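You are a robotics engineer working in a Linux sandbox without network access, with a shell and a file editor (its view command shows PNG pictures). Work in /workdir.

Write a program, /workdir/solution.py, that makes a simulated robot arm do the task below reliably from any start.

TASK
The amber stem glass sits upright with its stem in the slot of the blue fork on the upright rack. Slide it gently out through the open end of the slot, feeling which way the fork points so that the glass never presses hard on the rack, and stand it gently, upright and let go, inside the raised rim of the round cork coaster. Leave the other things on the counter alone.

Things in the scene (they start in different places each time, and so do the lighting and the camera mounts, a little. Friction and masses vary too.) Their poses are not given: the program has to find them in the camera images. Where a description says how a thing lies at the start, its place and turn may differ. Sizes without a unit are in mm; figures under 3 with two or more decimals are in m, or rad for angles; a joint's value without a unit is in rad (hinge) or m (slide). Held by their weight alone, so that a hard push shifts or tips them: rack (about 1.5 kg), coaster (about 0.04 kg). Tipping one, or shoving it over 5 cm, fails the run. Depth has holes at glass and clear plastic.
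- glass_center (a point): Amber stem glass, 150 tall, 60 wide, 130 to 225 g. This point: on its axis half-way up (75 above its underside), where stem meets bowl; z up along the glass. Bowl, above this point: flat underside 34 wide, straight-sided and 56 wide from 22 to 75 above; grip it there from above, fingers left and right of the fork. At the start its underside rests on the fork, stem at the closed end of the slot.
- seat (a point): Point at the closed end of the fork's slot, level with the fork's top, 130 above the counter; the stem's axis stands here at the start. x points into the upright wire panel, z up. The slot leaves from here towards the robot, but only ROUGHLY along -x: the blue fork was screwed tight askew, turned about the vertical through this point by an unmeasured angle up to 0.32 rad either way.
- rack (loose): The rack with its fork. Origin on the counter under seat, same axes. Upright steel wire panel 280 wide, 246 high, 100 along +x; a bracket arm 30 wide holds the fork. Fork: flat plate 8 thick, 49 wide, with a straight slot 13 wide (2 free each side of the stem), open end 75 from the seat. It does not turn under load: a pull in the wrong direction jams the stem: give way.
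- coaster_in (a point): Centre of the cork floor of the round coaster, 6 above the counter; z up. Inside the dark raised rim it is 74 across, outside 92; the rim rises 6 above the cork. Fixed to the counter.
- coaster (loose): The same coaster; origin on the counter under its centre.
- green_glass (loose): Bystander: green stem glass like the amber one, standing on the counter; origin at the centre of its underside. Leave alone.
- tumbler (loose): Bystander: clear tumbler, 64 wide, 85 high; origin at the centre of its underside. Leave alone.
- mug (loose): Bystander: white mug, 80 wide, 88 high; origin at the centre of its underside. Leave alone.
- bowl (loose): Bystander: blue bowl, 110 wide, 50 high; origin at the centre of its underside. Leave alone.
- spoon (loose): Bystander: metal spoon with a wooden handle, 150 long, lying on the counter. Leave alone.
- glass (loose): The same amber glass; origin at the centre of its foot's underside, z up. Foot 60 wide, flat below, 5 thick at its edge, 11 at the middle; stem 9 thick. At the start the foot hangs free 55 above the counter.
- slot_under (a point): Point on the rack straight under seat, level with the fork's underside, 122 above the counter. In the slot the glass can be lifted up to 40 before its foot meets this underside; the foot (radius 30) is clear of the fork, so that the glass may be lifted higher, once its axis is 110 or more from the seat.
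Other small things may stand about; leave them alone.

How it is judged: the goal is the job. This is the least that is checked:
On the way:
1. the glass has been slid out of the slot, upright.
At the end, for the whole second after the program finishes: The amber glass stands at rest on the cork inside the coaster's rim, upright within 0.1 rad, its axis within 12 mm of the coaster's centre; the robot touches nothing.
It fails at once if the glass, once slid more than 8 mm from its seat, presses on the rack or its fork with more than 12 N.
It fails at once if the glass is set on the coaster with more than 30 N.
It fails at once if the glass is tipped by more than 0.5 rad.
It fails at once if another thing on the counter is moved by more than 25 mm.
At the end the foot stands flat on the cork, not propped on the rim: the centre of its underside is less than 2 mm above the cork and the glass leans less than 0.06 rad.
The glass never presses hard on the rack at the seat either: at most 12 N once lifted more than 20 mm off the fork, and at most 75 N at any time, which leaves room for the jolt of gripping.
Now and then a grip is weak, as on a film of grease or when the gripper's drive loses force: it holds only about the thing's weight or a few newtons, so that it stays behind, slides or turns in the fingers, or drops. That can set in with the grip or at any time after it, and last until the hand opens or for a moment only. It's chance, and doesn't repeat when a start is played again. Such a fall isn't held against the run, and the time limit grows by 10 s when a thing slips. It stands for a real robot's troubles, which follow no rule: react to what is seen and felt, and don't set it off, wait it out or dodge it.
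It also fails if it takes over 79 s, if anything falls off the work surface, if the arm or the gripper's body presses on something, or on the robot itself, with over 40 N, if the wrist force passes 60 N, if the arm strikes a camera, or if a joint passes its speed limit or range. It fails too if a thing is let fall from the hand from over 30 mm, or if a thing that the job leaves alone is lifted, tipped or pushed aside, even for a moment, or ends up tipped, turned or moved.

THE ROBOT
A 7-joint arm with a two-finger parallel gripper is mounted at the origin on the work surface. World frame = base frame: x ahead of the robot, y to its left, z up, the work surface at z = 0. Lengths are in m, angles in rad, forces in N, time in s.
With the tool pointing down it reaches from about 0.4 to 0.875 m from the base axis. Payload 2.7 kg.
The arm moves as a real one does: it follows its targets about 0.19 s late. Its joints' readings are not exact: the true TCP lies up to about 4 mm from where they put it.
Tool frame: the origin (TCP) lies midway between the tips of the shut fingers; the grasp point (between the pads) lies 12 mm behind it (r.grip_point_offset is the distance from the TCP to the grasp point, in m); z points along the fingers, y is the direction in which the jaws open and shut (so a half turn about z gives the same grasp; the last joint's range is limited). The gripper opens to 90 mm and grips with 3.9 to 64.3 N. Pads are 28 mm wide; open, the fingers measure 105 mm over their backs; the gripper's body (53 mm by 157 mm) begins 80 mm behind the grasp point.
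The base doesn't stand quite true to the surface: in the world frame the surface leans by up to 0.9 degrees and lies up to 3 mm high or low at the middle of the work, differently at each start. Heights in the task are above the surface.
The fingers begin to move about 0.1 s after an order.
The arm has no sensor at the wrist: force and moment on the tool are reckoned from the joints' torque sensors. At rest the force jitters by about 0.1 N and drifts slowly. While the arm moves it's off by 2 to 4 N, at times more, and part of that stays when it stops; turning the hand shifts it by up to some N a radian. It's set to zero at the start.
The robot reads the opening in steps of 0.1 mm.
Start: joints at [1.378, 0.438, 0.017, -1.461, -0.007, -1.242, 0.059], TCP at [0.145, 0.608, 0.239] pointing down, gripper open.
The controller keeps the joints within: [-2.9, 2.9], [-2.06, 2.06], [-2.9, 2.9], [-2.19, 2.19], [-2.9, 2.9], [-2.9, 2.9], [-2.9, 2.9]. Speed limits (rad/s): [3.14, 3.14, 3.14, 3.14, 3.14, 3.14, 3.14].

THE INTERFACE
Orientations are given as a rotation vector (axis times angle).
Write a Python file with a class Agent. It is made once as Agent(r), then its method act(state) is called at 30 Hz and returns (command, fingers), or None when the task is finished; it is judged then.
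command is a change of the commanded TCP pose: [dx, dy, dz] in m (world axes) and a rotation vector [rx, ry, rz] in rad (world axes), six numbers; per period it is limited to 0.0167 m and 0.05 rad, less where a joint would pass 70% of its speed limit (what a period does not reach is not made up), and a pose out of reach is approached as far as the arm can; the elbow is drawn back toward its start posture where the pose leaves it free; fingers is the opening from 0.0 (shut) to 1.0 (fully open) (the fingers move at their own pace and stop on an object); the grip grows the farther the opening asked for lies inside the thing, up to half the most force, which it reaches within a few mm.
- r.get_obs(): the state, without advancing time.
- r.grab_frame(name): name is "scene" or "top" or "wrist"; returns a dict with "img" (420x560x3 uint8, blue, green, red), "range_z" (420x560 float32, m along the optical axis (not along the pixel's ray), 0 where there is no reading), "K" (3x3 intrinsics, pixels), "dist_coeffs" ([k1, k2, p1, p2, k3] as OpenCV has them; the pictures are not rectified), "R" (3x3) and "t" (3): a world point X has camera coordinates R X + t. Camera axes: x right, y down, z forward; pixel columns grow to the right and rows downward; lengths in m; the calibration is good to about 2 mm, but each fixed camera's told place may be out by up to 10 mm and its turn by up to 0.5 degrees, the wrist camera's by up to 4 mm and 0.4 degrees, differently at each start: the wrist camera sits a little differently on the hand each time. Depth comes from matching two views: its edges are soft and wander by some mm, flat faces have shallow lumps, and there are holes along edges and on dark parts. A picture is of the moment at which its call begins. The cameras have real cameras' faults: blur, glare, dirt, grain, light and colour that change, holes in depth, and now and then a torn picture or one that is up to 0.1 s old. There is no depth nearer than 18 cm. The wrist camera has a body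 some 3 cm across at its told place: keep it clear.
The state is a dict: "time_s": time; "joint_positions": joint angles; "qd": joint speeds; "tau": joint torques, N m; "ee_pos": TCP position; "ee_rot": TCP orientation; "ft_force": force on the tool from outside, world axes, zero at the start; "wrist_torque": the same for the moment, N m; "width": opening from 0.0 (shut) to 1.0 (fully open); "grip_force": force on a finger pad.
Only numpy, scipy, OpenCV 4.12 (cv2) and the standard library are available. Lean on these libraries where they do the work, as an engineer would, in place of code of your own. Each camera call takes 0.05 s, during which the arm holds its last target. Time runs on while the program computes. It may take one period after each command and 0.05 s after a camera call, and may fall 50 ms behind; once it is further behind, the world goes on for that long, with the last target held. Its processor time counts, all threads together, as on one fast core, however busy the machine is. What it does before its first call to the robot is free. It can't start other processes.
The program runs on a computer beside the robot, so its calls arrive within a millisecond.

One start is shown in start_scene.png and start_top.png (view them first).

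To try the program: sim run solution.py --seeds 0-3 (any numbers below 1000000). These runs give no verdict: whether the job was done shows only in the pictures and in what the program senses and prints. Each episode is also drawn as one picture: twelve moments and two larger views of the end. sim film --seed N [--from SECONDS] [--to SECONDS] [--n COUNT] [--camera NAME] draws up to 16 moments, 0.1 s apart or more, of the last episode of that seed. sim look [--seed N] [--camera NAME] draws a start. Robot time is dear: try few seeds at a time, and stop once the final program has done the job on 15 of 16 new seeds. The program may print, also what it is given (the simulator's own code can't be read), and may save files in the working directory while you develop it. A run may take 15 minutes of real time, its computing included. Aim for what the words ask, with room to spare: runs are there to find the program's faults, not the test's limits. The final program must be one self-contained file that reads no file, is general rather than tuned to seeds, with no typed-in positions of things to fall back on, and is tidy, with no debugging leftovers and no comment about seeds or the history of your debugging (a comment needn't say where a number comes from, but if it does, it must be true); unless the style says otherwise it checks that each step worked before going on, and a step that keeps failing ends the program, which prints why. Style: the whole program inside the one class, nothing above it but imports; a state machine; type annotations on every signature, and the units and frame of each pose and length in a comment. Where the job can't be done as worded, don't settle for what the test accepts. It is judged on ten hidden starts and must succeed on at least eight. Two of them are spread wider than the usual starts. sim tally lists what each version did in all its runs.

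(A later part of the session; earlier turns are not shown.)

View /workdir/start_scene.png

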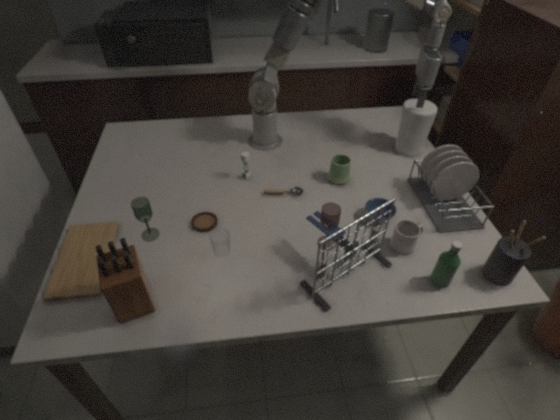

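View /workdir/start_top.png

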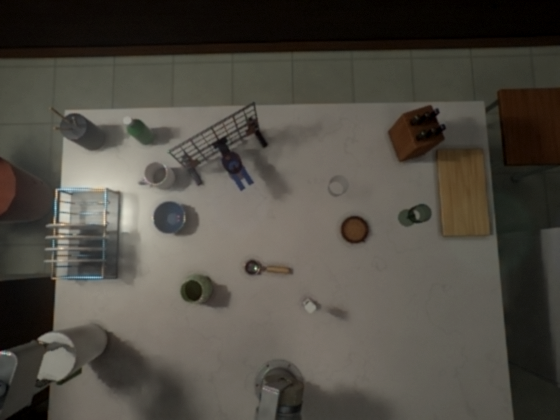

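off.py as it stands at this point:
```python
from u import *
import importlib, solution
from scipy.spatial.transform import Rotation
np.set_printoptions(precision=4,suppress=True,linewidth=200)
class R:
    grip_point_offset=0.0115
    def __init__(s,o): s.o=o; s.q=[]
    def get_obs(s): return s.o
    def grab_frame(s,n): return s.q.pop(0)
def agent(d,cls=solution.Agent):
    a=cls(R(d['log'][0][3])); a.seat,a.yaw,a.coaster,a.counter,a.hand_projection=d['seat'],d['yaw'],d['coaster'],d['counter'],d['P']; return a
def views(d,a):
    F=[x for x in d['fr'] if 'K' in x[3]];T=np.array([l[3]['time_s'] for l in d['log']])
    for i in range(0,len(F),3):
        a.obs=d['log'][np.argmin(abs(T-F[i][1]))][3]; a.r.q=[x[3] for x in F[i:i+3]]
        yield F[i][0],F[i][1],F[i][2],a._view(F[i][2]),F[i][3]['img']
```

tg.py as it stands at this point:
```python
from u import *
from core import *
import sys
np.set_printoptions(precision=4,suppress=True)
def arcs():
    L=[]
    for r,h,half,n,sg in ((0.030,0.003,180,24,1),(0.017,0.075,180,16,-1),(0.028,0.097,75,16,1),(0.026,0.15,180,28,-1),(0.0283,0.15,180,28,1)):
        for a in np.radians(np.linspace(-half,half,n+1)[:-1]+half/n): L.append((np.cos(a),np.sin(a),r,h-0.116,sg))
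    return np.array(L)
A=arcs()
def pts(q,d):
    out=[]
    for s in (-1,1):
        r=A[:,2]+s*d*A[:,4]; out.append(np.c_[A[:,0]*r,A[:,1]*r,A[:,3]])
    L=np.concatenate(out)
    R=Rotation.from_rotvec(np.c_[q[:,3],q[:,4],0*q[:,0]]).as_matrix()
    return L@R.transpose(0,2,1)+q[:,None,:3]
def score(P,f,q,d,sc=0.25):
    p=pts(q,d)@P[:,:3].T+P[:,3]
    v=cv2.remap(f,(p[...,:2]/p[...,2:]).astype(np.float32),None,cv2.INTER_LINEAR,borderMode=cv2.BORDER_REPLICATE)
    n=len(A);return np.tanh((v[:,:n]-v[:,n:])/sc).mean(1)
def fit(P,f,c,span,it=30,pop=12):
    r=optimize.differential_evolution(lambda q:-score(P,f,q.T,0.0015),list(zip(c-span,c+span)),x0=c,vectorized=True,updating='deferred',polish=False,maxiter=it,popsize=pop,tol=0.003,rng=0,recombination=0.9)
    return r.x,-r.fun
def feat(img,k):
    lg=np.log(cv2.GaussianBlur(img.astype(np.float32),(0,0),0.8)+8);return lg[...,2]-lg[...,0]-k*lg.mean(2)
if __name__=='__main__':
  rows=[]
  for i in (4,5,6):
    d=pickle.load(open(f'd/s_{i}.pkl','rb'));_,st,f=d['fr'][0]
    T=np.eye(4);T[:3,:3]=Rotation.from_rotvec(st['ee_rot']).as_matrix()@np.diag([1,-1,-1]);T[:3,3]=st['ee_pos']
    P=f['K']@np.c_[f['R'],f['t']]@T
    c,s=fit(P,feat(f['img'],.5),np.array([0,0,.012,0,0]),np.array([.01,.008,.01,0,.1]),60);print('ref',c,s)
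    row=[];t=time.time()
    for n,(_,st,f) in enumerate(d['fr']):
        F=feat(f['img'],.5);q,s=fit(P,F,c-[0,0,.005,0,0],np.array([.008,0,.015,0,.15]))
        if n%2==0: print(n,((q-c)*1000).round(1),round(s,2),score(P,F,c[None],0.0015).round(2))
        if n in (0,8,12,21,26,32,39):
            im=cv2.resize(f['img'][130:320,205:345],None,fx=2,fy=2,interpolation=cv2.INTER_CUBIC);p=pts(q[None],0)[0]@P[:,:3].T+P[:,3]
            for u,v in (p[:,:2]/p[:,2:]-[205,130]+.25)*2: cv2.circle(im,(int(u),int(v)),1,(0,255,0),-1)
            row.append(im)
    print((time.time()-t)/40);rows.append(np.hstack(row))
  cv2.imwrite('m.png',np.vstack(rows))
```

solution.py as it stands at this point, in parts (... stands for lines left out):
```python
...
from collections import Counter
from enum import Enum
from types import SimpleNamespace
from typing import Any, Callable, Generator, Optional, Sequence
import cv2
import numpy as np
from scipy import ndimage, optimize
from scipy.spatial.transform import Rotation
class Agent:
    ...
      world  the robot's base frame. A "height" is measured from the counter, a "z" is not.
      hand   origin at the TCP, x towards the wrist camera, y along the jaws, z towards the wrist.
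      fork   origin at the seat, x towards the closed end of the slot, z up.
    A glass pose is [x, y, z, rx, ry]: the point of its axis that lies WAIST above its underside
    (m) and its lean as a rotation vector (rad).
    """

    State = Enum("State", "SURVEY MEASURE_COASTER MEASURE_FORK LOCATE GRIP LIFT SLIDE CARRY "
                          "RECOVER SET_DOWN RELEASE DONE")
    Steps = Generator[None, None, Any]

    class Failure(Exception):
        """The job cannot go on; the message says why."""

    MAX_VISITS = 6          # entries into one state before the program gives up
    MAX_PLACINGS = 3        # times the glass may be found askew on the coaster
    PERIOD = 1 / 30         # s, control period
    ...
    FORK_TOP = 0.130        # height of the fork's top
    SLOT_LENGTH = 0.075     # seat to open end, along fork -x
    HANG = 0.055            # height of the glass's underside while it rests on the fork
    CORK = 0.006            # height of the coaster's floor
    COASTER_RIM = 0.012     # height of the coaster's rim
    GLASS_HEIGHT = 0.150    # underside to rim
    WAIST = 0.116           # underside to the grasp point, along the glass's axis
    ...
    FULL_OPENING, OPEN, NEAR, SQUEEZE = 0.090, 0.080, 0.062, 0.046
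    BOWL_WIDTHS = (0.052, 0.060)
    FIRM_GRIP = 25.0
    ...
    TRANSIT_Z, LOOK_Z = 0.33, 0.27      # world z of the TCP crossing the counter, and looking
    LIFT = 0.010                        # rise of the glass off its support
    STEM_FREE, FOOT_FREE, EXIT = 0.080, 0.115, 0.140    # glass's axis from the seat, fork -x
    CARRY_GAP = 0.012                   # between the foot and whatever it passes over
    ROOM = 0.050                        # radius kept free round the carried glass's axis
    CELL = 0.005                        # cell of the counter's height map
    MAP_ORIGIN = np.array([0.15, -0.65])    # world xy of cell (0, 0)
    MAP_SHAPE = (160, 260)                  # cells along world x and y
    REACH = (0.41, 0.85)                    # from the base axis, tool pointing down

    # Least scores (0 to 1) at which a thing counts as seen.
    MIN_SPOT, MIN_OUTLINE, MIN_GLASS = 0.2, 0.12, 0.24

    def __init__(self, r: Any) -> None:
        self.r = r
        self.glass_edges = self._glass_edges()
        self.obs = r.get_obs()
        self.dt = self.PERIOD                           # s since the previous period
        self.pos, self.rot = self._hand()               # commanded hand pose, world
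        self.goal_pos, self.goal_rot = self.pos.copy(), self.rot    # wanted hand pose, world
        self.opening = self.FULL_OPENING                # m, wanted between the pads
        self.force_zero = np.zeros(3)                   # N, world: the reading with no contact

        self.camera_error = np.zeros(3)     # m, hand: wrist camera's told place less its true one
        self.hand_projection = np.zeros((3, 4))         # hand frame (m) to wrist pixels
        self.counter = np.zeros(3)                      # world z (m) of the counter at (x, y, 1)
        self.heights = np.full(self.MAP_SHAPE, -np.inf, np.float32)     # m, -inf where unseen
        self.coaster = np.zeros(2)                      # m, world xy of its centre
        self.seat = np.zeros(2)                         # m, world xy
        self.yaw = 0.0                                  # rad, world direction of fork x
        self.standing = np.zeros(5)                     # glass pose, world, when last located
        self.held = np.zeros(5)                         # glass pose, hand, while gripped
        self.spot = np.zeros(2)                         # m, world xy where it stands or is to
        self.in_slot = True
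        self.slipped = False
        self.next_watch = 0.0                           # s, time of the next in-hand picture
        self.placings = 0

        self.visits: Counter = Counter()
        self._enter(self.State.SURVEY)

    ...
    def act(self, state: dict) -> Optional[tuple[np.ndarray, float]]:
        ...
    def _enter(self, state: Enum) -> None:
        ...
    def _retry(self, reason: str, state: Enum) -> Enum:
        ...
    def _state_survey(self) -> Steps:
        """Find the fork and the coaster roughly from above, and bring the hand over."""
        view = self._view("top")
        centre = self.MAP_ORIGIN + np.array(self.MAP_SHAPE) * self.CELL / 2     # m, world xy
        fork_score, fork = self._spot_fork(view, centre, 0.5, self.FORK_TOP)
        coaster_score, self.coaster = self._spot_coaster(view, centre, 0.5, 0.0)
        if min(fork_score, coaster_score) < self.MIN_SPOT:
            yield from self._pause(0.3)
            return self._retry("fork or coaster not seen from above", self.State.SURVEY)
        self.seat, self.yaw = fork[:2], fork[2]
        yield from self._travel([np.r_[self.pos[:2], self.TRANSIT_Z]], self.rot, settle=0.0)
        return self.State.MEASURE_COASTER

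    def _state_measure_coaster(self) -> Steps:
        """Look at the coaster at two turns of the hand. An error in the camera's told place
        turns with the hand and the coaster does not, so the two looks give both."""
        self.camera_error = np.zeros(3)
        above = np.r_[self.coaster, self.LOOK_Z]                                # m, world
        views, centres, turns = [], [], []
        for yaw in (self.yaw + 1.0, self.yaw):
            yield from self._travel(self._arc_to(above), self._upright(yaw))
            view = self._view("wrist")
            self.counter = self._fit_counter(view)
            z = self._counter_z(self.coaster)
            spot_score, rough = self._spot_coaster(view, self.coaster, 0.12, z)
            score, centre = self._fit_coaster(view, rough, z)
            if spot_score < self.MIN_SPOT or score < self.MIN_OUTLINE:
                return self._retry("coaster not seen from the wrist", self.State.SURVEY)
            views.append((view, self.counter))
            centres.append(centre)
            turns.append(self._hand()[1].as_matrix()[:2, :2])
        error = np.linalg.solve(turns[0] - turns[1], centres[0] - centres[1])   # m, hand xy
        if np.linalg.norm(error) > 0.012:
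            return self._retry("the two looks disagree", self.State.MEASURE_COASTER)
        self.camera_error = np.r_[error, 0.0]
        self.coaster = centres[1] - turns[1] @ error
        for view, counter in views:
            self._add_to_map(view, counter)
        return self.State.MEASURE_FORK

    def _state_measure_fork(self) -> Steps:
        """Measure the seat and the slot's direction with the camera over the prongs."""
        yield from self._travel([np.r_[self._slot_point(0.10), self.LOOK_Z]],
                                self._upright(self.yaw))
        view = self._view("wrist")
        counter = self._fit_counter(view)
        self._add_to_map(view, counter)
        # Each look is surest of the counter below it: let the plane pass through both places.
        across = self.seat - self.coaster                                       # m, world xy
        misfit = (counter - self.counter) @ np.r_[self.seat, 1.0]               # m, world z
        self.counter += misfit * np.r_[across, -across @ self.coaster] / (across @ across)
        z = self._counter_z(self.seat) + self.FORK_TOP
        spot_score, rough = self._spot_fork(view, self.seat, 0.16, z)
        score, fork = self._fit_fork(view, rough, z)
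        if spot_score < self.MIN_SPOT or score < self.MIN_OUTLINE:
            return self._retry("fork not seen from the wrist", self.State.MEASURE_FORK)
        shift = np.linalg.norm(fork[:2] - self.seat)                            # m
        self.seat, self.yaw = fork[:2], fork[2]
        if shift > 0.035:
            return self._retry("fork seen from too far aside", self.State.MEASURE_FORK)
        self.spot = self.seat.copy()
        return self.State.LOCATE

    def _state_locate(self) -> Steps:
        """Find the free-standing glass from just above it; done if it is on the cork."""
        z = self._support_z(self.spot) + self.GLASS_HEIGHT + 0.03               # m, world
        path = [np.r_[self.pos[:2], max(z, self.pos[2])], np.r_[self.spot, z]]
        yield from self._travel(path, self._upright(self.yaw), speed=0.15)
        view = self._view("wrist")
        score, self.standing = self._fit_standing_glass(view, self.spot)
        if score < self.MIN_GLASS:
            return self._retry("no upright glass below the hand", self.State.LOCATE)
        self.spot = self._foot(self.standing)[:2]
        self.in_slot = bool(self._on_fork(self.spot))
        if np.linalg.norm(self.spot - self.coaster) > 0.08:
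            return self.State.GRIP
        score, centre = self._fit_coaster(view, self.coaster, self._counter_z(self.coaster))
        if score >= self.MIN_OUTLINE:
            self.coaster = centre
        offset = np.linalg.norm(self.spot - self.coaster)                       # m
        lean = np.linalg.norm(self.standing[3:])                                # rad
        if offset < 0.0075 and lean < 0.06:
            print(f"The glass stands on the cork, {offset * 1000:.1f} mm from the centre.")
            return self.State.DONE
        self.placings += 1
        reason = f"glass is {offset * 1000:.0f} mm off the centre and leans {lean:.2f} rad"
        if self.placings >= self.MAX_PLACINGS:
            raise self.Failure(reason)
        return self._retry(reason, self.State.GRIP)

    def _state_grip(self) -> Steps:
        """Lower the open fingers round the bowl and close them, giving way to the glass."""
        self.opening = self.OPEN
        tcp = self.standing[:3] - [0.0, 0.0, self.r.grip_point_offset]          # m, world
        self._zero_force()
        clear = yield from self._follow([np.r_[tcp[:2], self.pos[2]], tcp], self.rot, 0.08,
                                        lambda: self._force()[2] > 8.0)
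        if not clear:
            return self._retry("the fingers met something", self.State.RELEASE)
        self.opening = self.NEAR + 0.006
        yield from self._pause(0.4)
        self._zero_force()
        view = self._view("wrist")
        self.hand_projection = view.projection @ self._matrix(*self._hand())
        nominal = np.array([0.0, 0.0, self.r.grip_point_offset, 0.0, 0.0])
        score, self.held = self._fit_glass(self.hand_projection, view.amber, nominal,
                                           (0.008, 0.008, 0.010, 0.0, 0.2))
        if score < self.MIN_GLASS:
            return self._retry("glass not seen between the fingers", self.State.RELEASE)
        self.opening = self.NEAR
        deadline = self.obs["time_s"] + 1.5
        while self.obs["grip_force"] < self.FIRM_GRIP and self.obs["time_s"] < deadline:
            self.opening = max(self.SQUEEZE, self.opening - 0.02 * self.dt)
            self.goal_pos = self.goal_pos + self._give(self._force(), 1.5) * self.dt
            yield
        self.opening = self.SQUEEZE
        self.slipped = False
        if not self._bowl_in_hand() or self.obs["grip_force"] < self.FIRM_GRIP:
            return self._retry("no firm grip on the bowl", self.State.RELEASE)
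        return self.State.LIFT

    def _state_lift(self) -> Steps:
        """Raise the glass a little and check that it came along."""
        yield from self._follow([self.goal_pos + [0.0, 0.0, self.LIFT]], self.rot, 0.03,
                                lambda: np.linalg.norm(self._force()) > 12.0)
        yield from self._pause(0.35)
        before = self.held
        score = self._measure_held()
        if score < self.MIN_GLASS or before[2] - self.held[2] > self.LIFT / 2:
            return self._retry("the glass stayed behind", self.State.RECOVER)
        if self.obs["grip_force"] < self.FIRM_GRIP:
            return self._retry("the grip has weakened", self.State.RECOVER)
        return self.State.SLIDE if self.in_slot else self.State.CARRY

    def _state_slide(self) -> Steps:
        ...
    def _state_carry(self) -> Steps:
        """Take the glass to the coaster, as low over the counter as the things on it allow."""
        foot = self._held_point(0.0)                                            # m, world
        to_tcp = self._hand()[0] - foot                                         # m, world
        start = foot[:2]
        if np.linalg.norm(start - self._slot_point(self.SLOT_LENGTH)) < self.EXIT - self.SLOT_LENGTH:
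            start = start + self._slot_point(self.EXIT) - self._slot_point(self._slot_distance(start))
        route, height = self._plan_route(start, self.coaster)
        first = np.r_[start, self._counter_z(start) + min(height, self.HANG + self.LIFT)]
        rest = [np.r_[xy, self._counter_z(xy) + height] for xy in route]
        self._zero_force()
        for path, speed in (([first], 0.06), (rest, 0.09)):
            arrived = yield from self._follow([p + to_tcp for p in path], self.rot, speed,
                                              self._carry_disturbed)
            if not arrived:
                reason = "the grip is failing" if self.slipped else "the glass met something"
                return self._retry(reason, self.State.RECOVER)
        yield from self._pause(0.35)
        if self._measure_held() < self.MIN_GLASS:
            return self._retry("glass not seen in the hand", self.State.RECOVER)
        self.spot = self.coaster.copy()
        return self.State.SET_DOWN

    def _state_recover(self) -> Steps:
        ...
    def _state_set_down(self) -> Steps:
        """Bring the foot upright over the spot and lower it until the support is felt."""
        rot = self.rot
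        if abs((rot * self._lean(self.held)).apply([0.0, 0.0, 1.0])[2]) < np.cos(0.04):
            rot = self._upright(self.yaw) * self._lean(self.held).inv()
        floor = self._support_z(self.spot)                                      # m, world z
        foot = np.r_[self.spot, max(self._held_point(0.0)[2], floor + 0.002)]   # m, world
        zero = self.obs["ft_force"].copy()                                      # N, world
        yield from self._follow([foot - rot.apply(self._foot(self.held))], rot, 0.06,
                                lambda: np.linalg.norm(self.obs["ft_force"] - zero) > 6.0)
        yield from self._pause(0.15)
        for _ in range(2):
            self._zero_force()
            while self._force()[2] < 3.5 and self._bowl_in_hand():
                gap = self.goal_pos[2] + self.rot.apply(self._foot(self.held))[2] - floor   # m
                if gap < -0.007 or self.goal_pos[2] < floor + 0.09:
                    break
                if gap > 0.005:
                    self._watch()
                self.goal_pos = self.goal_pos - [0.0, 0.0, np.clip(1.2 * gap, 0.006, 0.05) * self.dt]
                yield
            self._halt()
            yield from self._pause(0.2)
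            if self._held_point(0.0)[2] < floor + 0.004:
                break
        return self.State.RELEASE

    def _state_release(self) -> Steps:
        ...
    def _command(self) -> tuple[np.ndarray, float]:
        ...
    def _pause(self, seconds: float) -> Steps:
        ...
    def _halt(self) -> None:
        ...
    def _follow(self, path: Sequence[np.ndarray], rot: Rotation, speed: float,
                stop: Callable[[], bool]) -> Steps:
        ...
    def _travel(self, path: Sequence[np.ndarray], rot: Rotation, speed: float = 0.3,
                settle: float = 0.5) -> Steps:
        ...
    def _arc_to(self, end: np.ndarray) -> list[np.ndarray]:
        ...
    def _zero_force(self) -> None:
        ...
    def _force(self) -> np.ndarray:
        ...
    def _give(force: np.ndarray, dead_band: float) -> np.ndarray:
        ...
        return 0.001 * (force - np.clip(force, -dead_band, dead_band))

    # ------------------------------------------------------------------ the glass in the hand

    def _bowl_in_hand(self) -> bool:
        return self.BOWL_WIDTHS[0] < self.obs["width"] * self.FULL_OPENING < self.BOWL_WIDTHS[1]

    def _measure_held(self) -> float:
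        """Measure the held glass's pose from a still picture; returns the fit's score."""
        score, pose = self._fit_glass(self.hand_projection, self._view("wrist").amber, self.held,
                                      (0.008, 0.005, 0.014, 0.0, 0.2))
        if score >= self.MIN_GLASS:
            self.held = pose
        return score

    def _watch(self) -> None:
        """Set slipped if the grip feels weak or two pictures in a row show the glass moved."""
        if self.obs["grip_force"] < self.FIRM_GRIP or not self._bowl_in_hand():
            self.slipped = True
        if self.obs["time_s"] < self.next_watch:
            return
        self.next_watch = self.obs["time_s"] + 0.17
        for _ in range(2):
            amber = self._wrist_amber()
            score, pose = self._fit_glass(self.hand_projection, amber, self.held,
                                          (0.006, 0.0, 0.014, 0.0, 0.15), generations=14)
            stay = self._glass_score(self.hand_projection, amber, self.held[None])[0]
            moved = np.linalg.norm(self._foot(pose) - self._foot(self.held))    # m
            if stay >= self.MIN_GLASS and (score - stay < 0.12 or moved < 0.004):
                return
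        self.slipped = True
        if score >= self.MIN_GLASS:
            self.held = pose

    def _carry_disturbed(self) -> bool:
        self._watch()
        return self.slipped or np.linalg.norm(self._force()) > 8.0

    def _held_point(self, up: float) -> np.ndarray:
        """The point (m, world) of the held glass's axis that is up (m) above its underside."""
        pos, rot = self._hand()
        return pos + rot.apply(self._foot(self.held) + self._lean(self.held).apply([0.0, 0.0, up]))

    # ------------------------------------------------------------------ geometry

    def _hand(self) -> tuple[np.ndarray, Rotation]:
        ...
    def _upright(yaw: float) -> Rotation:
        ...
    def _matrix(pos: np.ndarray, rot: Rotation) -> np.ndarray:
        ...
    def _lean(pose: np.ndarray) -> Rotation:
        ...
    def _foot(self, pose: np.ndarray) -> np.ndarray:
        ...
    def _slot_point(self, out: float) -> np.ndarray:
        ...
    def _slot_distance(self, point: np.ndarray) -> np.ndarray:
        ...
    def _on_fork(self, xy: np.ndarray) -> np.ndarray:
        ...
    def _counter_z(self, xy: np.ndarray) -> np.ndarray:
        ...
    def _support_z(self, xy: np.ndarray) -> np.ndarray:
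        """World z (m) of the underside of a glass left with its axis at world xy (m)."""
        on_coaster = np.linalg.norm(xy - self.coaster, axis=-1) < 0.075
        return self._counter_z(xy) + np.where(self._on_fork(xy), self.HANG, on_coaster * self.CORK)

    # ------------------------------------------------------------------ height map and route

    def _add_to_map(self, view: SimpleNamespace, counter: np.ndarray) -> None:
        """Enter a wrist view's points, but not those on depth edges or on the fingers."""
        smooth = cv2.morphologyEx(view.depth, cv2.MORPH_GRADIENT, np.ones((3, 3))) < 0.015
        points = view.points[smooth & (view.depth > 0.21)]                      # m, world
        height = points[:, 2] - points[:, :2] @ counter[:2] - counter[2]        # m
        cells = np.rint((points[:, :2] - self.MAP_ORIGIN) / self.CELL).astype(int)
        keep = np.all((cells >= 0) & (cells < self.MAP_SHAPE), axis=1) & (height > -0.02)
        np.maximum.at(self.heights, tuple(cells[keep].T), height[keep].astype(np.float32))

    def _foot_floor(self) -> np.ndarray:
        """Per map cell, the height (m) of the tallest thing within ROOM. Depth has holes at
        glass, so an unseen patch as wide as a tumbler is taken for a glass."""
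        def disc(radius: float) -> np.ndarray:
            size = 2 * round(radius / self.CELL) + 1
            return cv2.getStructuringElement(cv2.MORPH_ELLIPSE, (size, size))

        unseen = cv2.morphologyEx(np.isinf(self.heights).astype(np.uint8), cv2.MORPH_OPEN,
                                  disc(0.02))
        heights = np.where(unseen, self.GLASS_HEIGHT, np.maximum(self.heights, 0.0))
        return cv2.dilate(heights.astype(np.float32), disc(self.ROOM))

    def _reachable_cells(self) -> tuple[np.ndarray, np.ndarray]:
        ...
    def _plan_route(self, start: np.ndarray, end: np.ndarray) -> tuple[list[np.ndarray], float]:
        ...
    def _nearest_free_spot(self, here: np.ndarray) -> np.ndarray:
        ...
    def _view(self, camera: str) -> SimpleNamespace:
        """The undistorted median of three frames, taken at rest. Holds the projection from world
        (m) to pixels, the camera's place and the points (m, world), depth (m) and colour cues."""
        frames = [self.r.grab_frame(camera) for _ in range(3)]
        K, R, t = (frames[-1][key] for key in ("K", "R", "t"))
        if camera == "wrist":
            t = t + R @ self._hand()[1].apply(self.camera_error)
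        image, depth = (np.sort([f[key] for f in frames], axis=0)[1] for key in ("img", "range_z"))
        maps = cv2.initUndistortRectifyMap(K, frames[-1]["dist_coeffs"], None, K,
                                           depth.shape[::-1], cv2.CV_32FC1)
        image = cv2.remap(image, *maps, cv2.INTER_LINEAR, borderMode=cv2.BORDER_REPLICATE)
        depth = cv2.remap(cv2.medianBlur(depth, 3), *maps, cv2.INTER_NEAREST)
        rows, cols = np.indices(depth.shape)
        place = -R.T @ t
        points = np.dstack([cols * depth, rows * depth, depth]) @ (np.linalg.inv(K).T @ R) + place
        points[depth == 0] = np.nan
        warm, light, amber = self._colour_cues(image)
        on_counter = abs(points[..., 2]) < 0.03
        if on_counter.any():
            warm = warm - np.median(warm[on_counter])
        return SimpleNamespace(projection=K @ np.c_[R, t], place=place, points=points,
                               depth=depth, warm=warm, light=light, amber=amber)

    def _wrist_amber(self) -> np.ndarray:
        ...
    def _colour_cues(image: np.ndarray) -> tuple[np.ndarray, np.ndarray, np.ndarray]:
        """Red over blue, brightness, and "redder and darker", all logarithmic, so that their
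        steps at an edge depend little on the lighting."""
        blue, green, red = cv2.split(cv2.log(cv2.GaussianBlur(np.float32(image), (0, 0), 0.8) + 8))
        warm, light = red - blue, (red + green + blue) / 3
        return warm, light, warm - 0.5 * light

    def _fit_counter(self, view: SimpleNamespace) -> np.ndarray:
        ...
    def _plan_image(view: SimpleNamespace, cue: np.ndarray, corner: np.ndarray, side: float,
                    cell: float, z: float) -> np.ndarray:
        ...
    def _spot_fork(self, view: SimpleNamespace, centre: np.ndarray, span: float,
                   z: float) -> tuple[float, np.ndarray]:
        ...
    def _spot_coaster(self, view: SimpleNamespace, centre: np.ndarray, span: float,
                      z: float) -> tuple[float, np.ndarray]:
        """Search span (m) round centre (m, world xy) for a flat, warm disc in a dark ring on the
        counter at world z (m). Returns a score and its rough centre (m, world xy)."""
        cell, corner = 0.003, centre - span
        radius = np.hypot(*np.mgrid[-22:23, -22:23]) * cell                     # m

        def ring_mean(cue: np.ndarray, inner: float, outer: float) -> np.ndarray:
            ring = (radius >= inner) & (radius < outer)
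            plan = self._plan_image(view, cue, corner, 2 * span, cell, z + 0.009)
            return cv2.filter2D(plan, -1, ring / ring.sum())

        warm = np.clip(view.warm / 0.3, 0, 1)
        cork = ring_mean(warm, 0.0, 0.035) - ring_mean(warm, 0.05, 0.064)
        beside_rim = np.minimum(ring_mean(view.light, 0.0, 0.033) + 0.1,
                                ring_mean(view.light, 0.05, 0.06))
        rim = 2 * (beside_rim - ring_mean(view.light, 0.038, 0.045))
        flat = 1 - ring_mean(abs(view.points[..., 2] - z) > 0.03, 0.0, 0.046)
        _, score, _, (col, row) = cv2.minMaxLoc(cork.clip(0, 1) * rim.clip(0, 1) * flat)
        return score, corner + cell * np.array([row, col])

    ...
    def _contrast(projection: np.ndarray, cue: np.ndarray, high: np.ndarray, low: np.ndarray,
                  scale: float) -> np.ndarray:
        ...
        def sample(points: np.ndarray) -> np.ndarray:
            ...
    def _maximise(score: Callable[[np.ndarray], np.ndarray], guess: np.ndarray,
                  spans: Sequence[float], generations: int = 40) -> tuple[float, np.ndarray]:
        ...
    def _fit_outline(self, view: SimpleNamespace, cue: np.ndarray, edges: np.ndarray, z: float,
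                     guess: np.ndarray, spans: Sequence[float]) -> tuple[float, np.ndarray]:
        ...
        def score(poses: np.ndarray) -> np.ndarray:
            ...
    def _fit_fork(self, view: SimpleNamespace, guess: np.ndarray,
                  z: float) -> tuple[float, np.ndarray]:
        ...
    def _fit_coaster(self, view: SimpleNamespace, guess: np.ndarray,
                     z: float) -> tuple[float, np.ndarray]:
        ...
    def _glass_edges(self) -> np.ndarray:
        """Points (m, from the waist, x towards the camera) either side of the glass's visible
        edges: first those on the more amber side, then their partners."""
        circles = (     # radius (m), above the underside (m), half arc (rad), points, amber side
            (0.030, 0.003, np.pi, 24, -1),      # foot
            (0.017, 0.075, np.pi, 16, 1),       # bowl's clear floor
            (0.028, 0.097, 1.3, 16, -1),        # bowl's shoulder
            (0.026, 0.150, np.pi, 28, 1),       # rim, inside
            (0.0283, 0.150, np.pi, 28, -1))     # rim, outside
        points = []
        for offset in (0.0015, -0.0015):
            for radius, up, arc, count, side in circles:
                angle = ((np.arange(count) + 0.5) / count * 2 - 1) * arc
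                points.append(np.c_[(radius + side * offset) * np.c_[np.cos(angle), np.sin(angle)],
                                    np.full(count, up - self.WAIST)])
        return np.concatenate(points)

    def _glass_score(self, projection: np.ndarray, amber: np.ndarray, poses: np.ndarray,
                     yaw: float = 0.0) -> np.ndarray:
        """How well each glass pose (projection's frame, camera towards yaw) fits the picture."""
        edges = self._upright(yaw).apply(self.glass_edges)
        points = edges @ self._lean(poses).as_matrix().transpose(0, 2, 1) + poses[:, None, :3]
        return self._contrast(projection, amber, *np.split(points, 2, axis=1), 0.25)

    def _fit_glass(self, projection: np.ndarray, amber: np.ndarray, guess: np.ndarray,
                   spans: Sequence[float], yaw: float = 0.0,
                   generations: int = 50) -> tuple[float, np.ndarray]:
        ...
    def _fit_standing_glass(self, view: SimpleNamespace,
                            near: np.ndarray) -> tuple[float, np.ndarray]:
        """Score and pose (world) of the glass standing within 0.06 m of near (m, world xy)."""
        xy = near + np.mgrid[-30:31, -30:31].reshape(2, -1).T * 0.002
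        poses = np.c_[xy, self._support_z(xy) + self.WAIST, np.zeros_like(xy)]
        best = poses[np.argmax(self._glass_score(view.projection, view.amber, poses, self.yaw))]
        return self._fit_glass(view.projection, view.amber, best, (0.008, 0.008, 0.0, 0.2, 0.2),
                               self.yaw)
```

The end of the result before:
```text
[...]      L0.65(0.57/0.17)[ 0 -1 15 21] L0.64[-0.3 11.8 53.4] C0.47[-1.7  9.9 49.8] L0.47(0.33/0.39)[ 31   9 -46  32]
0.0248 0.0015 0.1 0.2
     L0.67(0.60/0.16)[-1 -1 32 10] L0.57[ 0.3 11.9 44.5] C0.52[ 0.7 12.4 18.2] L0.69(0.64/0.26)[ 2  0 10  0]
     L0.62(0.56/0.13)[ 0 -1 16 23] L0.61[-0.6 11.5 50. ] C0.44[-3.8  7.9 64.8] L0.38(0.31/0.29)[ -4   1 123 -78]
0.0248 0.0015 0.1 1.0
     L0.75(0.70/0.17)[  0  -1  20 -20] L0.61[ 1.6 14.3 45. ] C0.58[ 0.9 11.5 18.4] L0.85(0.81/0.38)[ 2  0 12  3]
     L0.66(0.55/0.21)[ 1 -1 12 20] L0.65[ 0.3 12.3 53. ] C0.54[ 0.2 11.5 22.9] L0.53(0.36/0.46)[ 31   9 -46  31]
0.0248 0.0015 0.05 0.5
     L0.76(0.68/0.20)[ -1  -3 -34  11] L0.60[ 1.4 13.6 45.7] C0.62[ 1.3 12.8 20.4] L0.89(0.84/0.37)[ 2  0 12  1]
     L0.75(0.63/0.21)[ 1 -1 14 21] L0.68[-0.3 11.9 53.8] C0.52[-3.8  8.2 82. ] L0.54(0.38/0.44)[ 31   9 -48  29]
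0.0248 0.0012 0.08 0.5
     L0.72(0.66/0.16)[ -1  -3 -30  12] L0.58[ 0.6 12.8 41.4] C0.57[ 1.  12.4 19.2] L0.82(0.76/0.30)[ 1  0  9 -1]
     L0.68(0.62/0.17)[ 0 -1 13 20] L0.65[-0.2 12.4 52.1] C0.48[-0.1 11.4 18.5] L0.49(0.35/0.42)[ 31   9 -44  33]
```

```bash
cd /workdir; cat > t3.py <<'E'
from off import *
out=[]
for p in sorted(glob.glob('d/t_*')):
  d=load(p);a=agent(d);row=[]
  for st,t,n,v,im in views(d,a):
    if st=='LOCATE' and t>15:
        s,q=a._fit_standing_glass(v,d['coaster']);print(s,q)
        for pose in (None,q,np.r_[d['coaster'],q[2],0,0]):
            I=cv2.resize(im[140:290,220:335],None,fx=5,fy=5,interpolation=cv2.INTER_CUBIC)
            if pose is not None:
              e=a._upright(a.yaw).apply(a.glass_edges);e=(e[:len(e)//2]+e[len(e)//2:])/2
              for u,w in (cv2.perspectiveTransform(np.float32(a._lean(pose).apply(e)+pose[:3])[None],v.projection)[0]-[220,140]+.4)*5: cv2.circle(I,(int(u),int(w)),2,(0,255,0),-1)
            row.append(I)
        break
  out.append(np.hstack(row))
cv2.imwrite('m.png',np.vstack(out))
E
python3 t3.py
```

View /workdir/m.png

```text
0.4075620174407959 [ 0.5033 -0.1652  0.1228  0.0024  0.0033]
0.20926283299922943 [ 0.6178 -0.3513  0.1278 -0.057   0.0357]
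```

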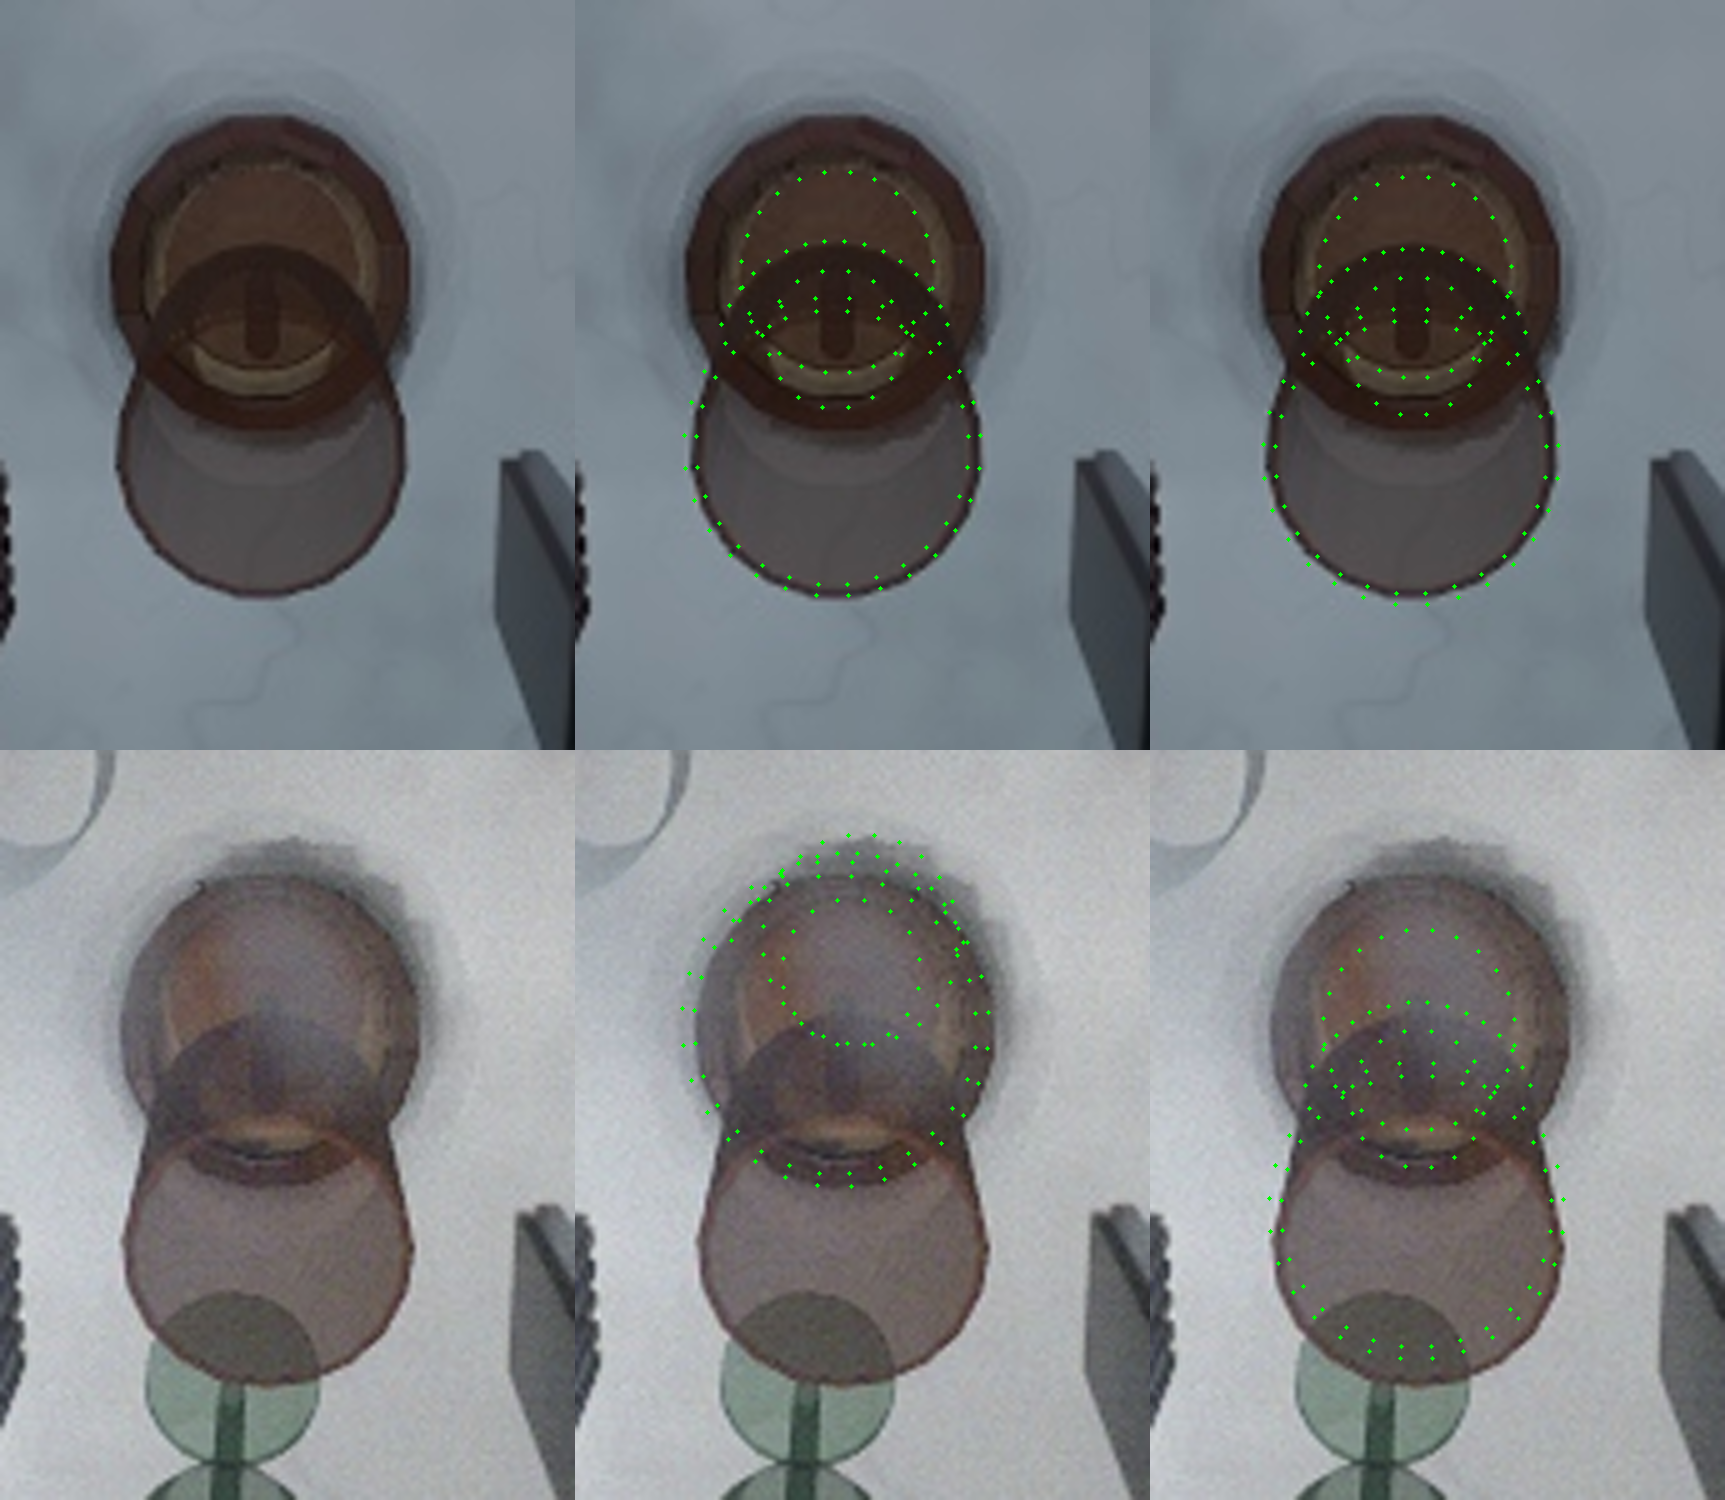

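```bash
cd /workdir; cat > ed.py <<'E'
s=open('solution.py').read()
def rep(a,b):
    global s
    assert s.count(a)==1,(s.count(a),a)
    s=s.replace(a,b)
E
cat > e1.py <<'E'
exec(open('ed.py').read())
rep("0.2, 0.12, 0.24","0.2, 0.12, 0.3")
rep("""        self.heights = np.full(self.MAP_SHAPE, -np.inf, np.float32)     # m, -inf where unseen
""","""        self.heights = np.full(self.MAP_SHAPE, -np.inf, np.float32)     # m, -inf where unseen
        self.overview = SimpleNamespace()               # the top camera's view of the start
        self.overview_coaster = np.zeros(2)             # m, world xy of the coaster in that view
""")
rep("""        self.spot = np.zeros(2)  ""","""        self.lifted_z = 0.0                             # m, hand z of that pose after the lift
        self.spot = np.zeros(2)  """)
rep("""        self.placings = 0
""","""        self.misses = 0                                 # looks in a row that found no glass
        self.placings = 0
""")
rep("""        self.seat, self.yaw = fork[:2], fork[2]
        yield from self._travel([np.r_[self.pos[:2], self.TRANSIT_Z]]""","""        self.seat, self.yaw = fork[:2], fork[2]
        self.overview, self.overview_coaster = view, self.coaster
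        yield from self._travel([np.r_[self.pos[:2], self.TRANSIT_Z]]""")
rep("""        views, centres, turns = [], [], []""","""        centres, turns = [], []""")
rep("""            views.append((view, self.counter))
""","""            self.heights = np.maximum(self.heights, self._height_map(view))
""")
rep("""        for view, counter in views:
            self._add_to_map(view, counter)
""","")
rep("""        counter = self._fit_counter(view)
        self._add_to_map(view, counter)
""","""        self.heights = np.maximum(self.heights, self._height_map(view))
""")
rep("""(counter - self.counter) @ np.r_[self.seat, 1.0]               # m, world z""","""(self._fit_counter(view) - self.counter) @ np.r_[self.seat, 1.0]   # m, world z""")
rep("self._slot_point(0.10)","self._slot_point(0.11)")
rep("""        self.spot = self.seat.copy()
""","""        # The top camera, shifted to agree on the coaster, fills in what the hand has hidden.
        self.overview.points[..., :2] += self.coaster - self.overview_coaster
        self.heights = np.where(np.isinf(self.heights), self._height_map(self.overview),
                                self.heights)
        self.spot = self.seat.copy()
""")
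rep("""        path = [np.r_[self.pos[:2], max(z, self.pos[2])], np.r_[self.spot, z]]
""","""        back = self._slot_point(0.02 * min(self.misses, 3)) - self.seat     # m, world: a new angle
        path = [np.r_[self.pos[:2], max(z, self.pos[2])], np.r_[self.spot + back, z]]
""")
rep("""            return self._retry("no upright glass below the hand", self.State.LOCATE)
""","""            self.misses += 1
            return self._retry("no upright glass below the hand", self.State.LOCATE)
        self.misses = 0
""")
rep("""        nominal = np.array([0.0, 0.0, self.r.grip_point_offset, 0.0, 0.0])
        score, self.held = self._fit_glass(self.hand_projection, view.amber, nominal,
                                           (0.008, 0.008, 0.010, 0.0, 0.2))
""","""        pitch = 0.0 if self.in_slot else self.rot.inv().apply(np.r_[self.standing[3:], 0.0])[1]
        expected = np.array([0.0, 0.0, self.r.grip_point_offset, 0.0, pitch])   # hand
        score, self.held = self._fit_glass(self.hand_projection, view.amber, expected,
                                           (0.008, 0.008, 0.008, 0.0, 0.0))
""")
rep("""        before = self.held
        score = self._measure_held()
        if score < self.MIN_GLASS or before[2] - self.held[2] > self.LIFT / 2:
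            return self._retry("the glass stayed behind", self.State.RECOVER)
""","""        score, pose = self._fit_glass(self.hand_projection, self._view("wrist").amber, self.held,
                                      (0.008, 0.008, 0.014, 0.0, 0.0))
        if score < self.MIN_GLASS or self.held[2] - pose[2] > self.LIFT / 2:
            return self._retry("the glass stayed behind", self.State.RECOVER)
        self.held, self.lifted_z = pose, pose[2]
""")
rep("""        yield from self._pause(0.35)
        if self._measure_held() < self.MIN_GLASS:
            return self._retry("glass not seen in the hand", self.State.RECOVER)
""","""        yield from self._pause(0.2)
        if self._carry_disturbed():
            return self._retry("the glass shifted over the coaster", self.State.RECOVER)
""")
a=s.index("    def _measure_held");b=s.index("    def _carry_disturbed")
s=s[:a]+'''    def _watch(self) -> None:
        """Keep held up to date, and set slipped if the grip feels weak, if the glass has crept
        down, or if two pictures in a row show that it has jumped."""
        if (self.obs["grip_force"] < self.FIRM_GRIP or not self._bowl_in_hand()
                or self.held[2] < self.lifted_z - 0.005):
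            self.slipped = True
        if self.obs["time_s"] < self.next_watch:
            return
        self.next_watch = self.obs["time_s"] + 0.17
        for _ in range(2):
            amber = self._wrist_amber()
            score, pose = self._fit_glass(self.hand_projection, amber, self.held,
                                          (0.006, 0.0, 0.014, 0.0, 0.15), generations=14)
            stay = self._glass_score(self.hand_projection, amber, self.held[None])[0]
            moved = np.linalg.norm(self._foot(pose) - self._foot(self.held))    # m
            if stay >= self.MIN_GLASS and (score - stay < 0.15 or moved < 0.004):
                # The fork hides the foot and the coaster camouflages it: learn nothing there.
                to_coaster = np.linalg.norm(self._held_point(0.0)[:2] - self.coaster)   # m
                if not self.in_slot and to_coaster > 0.08:
                    self.held = self.held + 0.3 * (pose - self.held)
                return
        self.slipped = True
        if score >= self.MIN_GLASS:
            self.held = pose

'''+s[b:]
a=s.index("    def _add_to_map");b=s.index("    def _foot_floor")
s=s[:a]+'''    def _height_map(self, view: SimpleNamespace) -> np.ndarray:
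        """Per map cell, the greatest height (m) that the view shows there, or -inf. Leaves out
        depth edges, the fingers, and islands of counter seen through a tumbler's mouth."""
        counter = self._fit_counter(view)
        height = view.points[..., 2] - view.points[..., :2] @ counter[:2] - counter[2]  # m
        smooth = cv2.morphologyEx(view.depth, cv2.MORPH_GRADIENT, np.ones((3, 3))) < 0.015
        valid = smooth & (view.depth > 0.21)
        _, labels, stats, _ = cv2.connectedComponentsWithStats(np.uint8(valid), connectivity=4)
        area = stats[labels, cv2.CC_STAT_AREA] * (view.depth / view.focal) ** 2         # m^2
        valid &= ((area > 0.004) | (height > 0.012)) & (height > -0.02)
        cells = np.rint((view.points[valid][:, :2] - self.MAP_ORIGIN) / self.CELL).astype(int)
        inside = np.all((cells >= 0) & (cells < self.MAP_SHAPE), axis=1)
        heights = np.full(self.MAP_SHAPE, -np.inf, np.float32)
        np.maximum.at(heights, tuple(cells[inside].T), np.float32(height[valid][inside]))
        return heights

'''+s[b:]
rep("""place=place, points=points,
                               depth=depth, warm=warm""","""focal=K[0, 0], place=place,
                               points=points, depth=depth, warm=warm""")
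rep("(m) to pixels, the camera's place and the points (m, world), depth (m) and colour cues.","(m) to pixels, the focal length (pixels), the camera's place and the points (m, world),\n        depth (m) and the colour cues.")
rep("warm - 0.5 * light","warm - 0.7 * light")
rep("""        _, score, _, (col, row) = cv2.minMaxLoc(cork.clip(0, 1) * rim.clip(0, 1) * flat)
""","""        height = np.nan_to_num(view.points[..., 2] - z).clip(-0.02, 0.02)       # m
        rim_height = ring_mean(height, 0.038, 0.045)
        relief = np.minimum((rim_height - ring_mean(height, 0.05, 0.064)) / self.COASTER_RIM,
                            (rim_height - ring_mean(height, 0.0, 0.033)) / self.CORK)
        match = flat * (cork.clip(0, 1) * rim.clip(0, 1) + 0.5 * relief.clip(0, 1)) / 1.5
        _, score, _, (col, row) = cv2.minMaxLoc(match)
""")
rep("for a flat, warm disc in a dark ring on the\n        counter","for a warm disc in a dark, raised ring on\n        the counter")
rep("""            (0.028, 0.097, 1.3, 16, -1),        # bowl's shoulder
            (0.026, 0.150, np.pi, 28, 1),       # rim, inside
            (0.0283, 0.150, np.pi, 28, -1))     # rim, outside""","""            (0.0275, 0.097, 1.3, 16, -1),       # bowl's shoulder
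            (0.0249, 0.150, np.pi, 32, 1),      # rim, inside
            (0.0279, 0.150, np.pi, 32, -1))     # rim, outside""")
rep("axis=1), 0.25)","axis=1), 0.15)")
a=s.index("        xy = near + np.mgrid")
s=s[:a]+'''        xy = near + np.mgrid[-25:26, -25:26].reshape(2, -1).T * 0.002
        fits = []
        for lean in 0.1 * np.mgrid[-1:2, -1:2].reshape(2, -1).T:                # rad
            z = self._support_z(xy) + self.WAIST + 0.03 * np.linalg.norm(lean)  # m, on its edge
            poses = np.c_[xy, z, np.tile(lean, (len(xy), 1))]
            scores = self._glass_score(view.projection, view.amber, poses, self.yaw)
            fits.append((scores.max(), poses[scores.argmax()]))
        fits.sort(key=lambda fit: -fit[0])
        return max((self._fit_glass(view.projection, view.amber, pose,
                                    (0.006, 0.006, 0.0, 0.12, 0.12), self.yaw)
                    for _, pose in fits[:3]), key=lambda fit: fit[0])
'''
rep("standing within 0.06 m of near (m, world xy).","standing, perhaps propped on something, within\n        0.05 m of near (m, world xy).")
open('solution.py','w').write(s)
E
python3 e1.py; python3 t3.py; cp m.png m3.png; cat > t4.py <<'E'
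from off import *
import time
out=[]
for p in sorted(glob.glob('d/t_*')):
    d=load(p);a=agent(d)
    for st,t,n,v,im in views(d,a):
        if st=='SURVEY': top=v; print(a._spot_coaster(v,np.array([.55,0]),.5,0))
        if st.startswith('MEAS'): a.heights=np.maximum(a.heights,a._height_map(v))
        if st=='MEASURE_COASTER': print(a._spot_coaster(v,d['coaster'],.12,a._counter_z(d['coaster'])))
        if st=='LOCATE': t0=time.time();print(a._fit_standing_glass(v,d['seat'] if t<15 else d['coaster']),time.time()-t0)
    a.heights=np.where(np.isinf(a.heights),a._height_map(top),a.heights)
    d['heights']=a.heights;d['floor']=a._foot_floor();out.append(mapimg(d))
cv2.imwrite('m2.png',np.vstack(out))
for i in (4,5,6):
    d=pickle.load(open(f'd/s_{i}.pkl','rb'));_,st,f=d['fr'][0];a.obs=st
    P=f['K']@np.c_[f['R'],f['t']]@a._matrix(*a._hand());am=lambda f:a._colour_cues(f['img'])[2]
    s,h=a._fit_glass(P,am(f),np.array([0,0,.011,0,0]),(.008,.008,.014,0,0));print(s,h)
    for _,st,f in d['fr'][::3]:
        s,q=a._fit_glass(P,am(f),h,(.006,0,.014,0,.15),generations=14);print(f"{s:.2f}/{a._glass_score(P,am(f),h[None])[0]:.2f}{((q-h)*1e3).round().astype(int)[[0,2,4]]}",end=' ')
    print()
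E
python3 t4.py
```

View /workdir/m2.png

```text
0.7415680289268494 [ 0.5032 -0.1657  0.1228  0.009   0.0031]
0.4385538697242737 [ 0.6176 -0.3521  0.1278 -0.0452  0.0326]
(0.7183635830879211, array([ 0.503, -0.164]))
(0.9423742294311523, array([ 0.5016, -0.1659]))
(0.9237791895866394, array([ 0.5016, -0.1659]))
(np.float64(0.6859557032585144), array([0.5706, 0.0661, 0.175 , 0.0312, 0.0118])) 0.7099945545196533
(np.float64(0.7415680289268494), array([ 0.5032, -0.1657,  0.1228,  0.009 ,  0.0031])) 0.7420575618743896
(0.5750779509544373, array([ 0.584, -0.362]))
(0.6152938008308411, array([ 0.5869, -0.3614]))
(0.459706574678421, array([ 0.5869, -0.3614]))
(np.float64(0.5840896368026733), array([0.5903, 0.1141, 0.1787, 0.0098, 0.0201])) 0.6069328784942627
(np.float64(0.4385538697242737), array([ 0.6176, -0.3521,  0.1278, -0.0452,  0.0326])) 0.5503354072570801
(np.float64(0.4378995895385742), array([ 0.6172, -0.3521,  0.1278, -0.0411,  0.0428])) 0.49943089485168457
(np.float64(0.4442365765571594), array([ 0.6162, -0.353 ,  0.1278, -0.0404,  0.0444])) 0.5158185958862305
(np.float64(0.44144266843795776), array([ 0.6172, -0.3525,  0.1278, -0.0411,  0.0317])) 0.5386755466461182
(np.float64(0.4220338463783264), array([ 0.6163, -0.3528,  0.1278, -0.0578,  0.0471])) 0.6925275325775146
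0.5531153082847595 [ 0.0042 -0.0007  0.0128  0.      0.    ]
0.57/0.55[-2 -1 42] 0.55/0.54[-1  0 37] 0.55/0.51[-1 -1 40] 0.54/0.53[ 0 -1 12] 0.54/0.52[ 0  1 10] 0.61/0.57[ 0  0 16] 0.67/0.62[ 0  0 18] 0.68/0.64[ 0 -1 17] 0.68/0.64[ 0 -1 22] 0.68/0.64[ 0  0 17] 0.66/0.62[ 0  0 17] 0.68/0.62[ 0  0 17] 0.68/0.62[-1  0 18] 0.58/0.56[ 0  0 10] 
0.604159951210022 [0.001  0.0002 0.0024 0.     0.    ]
0.63/0.60[-1  0 35] 0.64/0.58[ 0 -1 17] 0.60/0.43[ 2  0 29] 0.63/0.44[ 2  0 26] 0.62/0.44[ 2  0 18] 0.61/0.28[  3   0 -52] 0.69/0.17[  4  -2 -39] 0.70/0.16[  4  -2 -39] 0.72/0.15[  4  -2 -43] 0.73/0.15[  3  -2 -36] 0.71/0.16[  3  -2 -40] 0.74/0.15[  3  -2 -42] 0.75/0.15[  4  -2 -42] 0.72/0.16[  3  -2 -46] 
0.5799534320831299 [ 0.0004 -0.0005  0.0126  0.      0.    ]
0.60/0.58[-1  0 43] 0.62/0.58[-1 -1 15] 0.59/0.56[ 0  0 20] 0.57/0.54[ 0 -1 12] 0.55/0.53[ 0  0 13] 0.59/0.53[ 0  0 24] 0.64/0.59[-1 -1 13] 0.67/0.61[ 0  0 14] 0.64/0.58[-1 -1 10] 0.62/0.57[ 0  0 12] 0.61/0.57[-1  0 12] 0.65/0.61[-1 -2 11] 0.67/0.62[ 0  0 16] 0.67/0.62[ 0  0 17]
```

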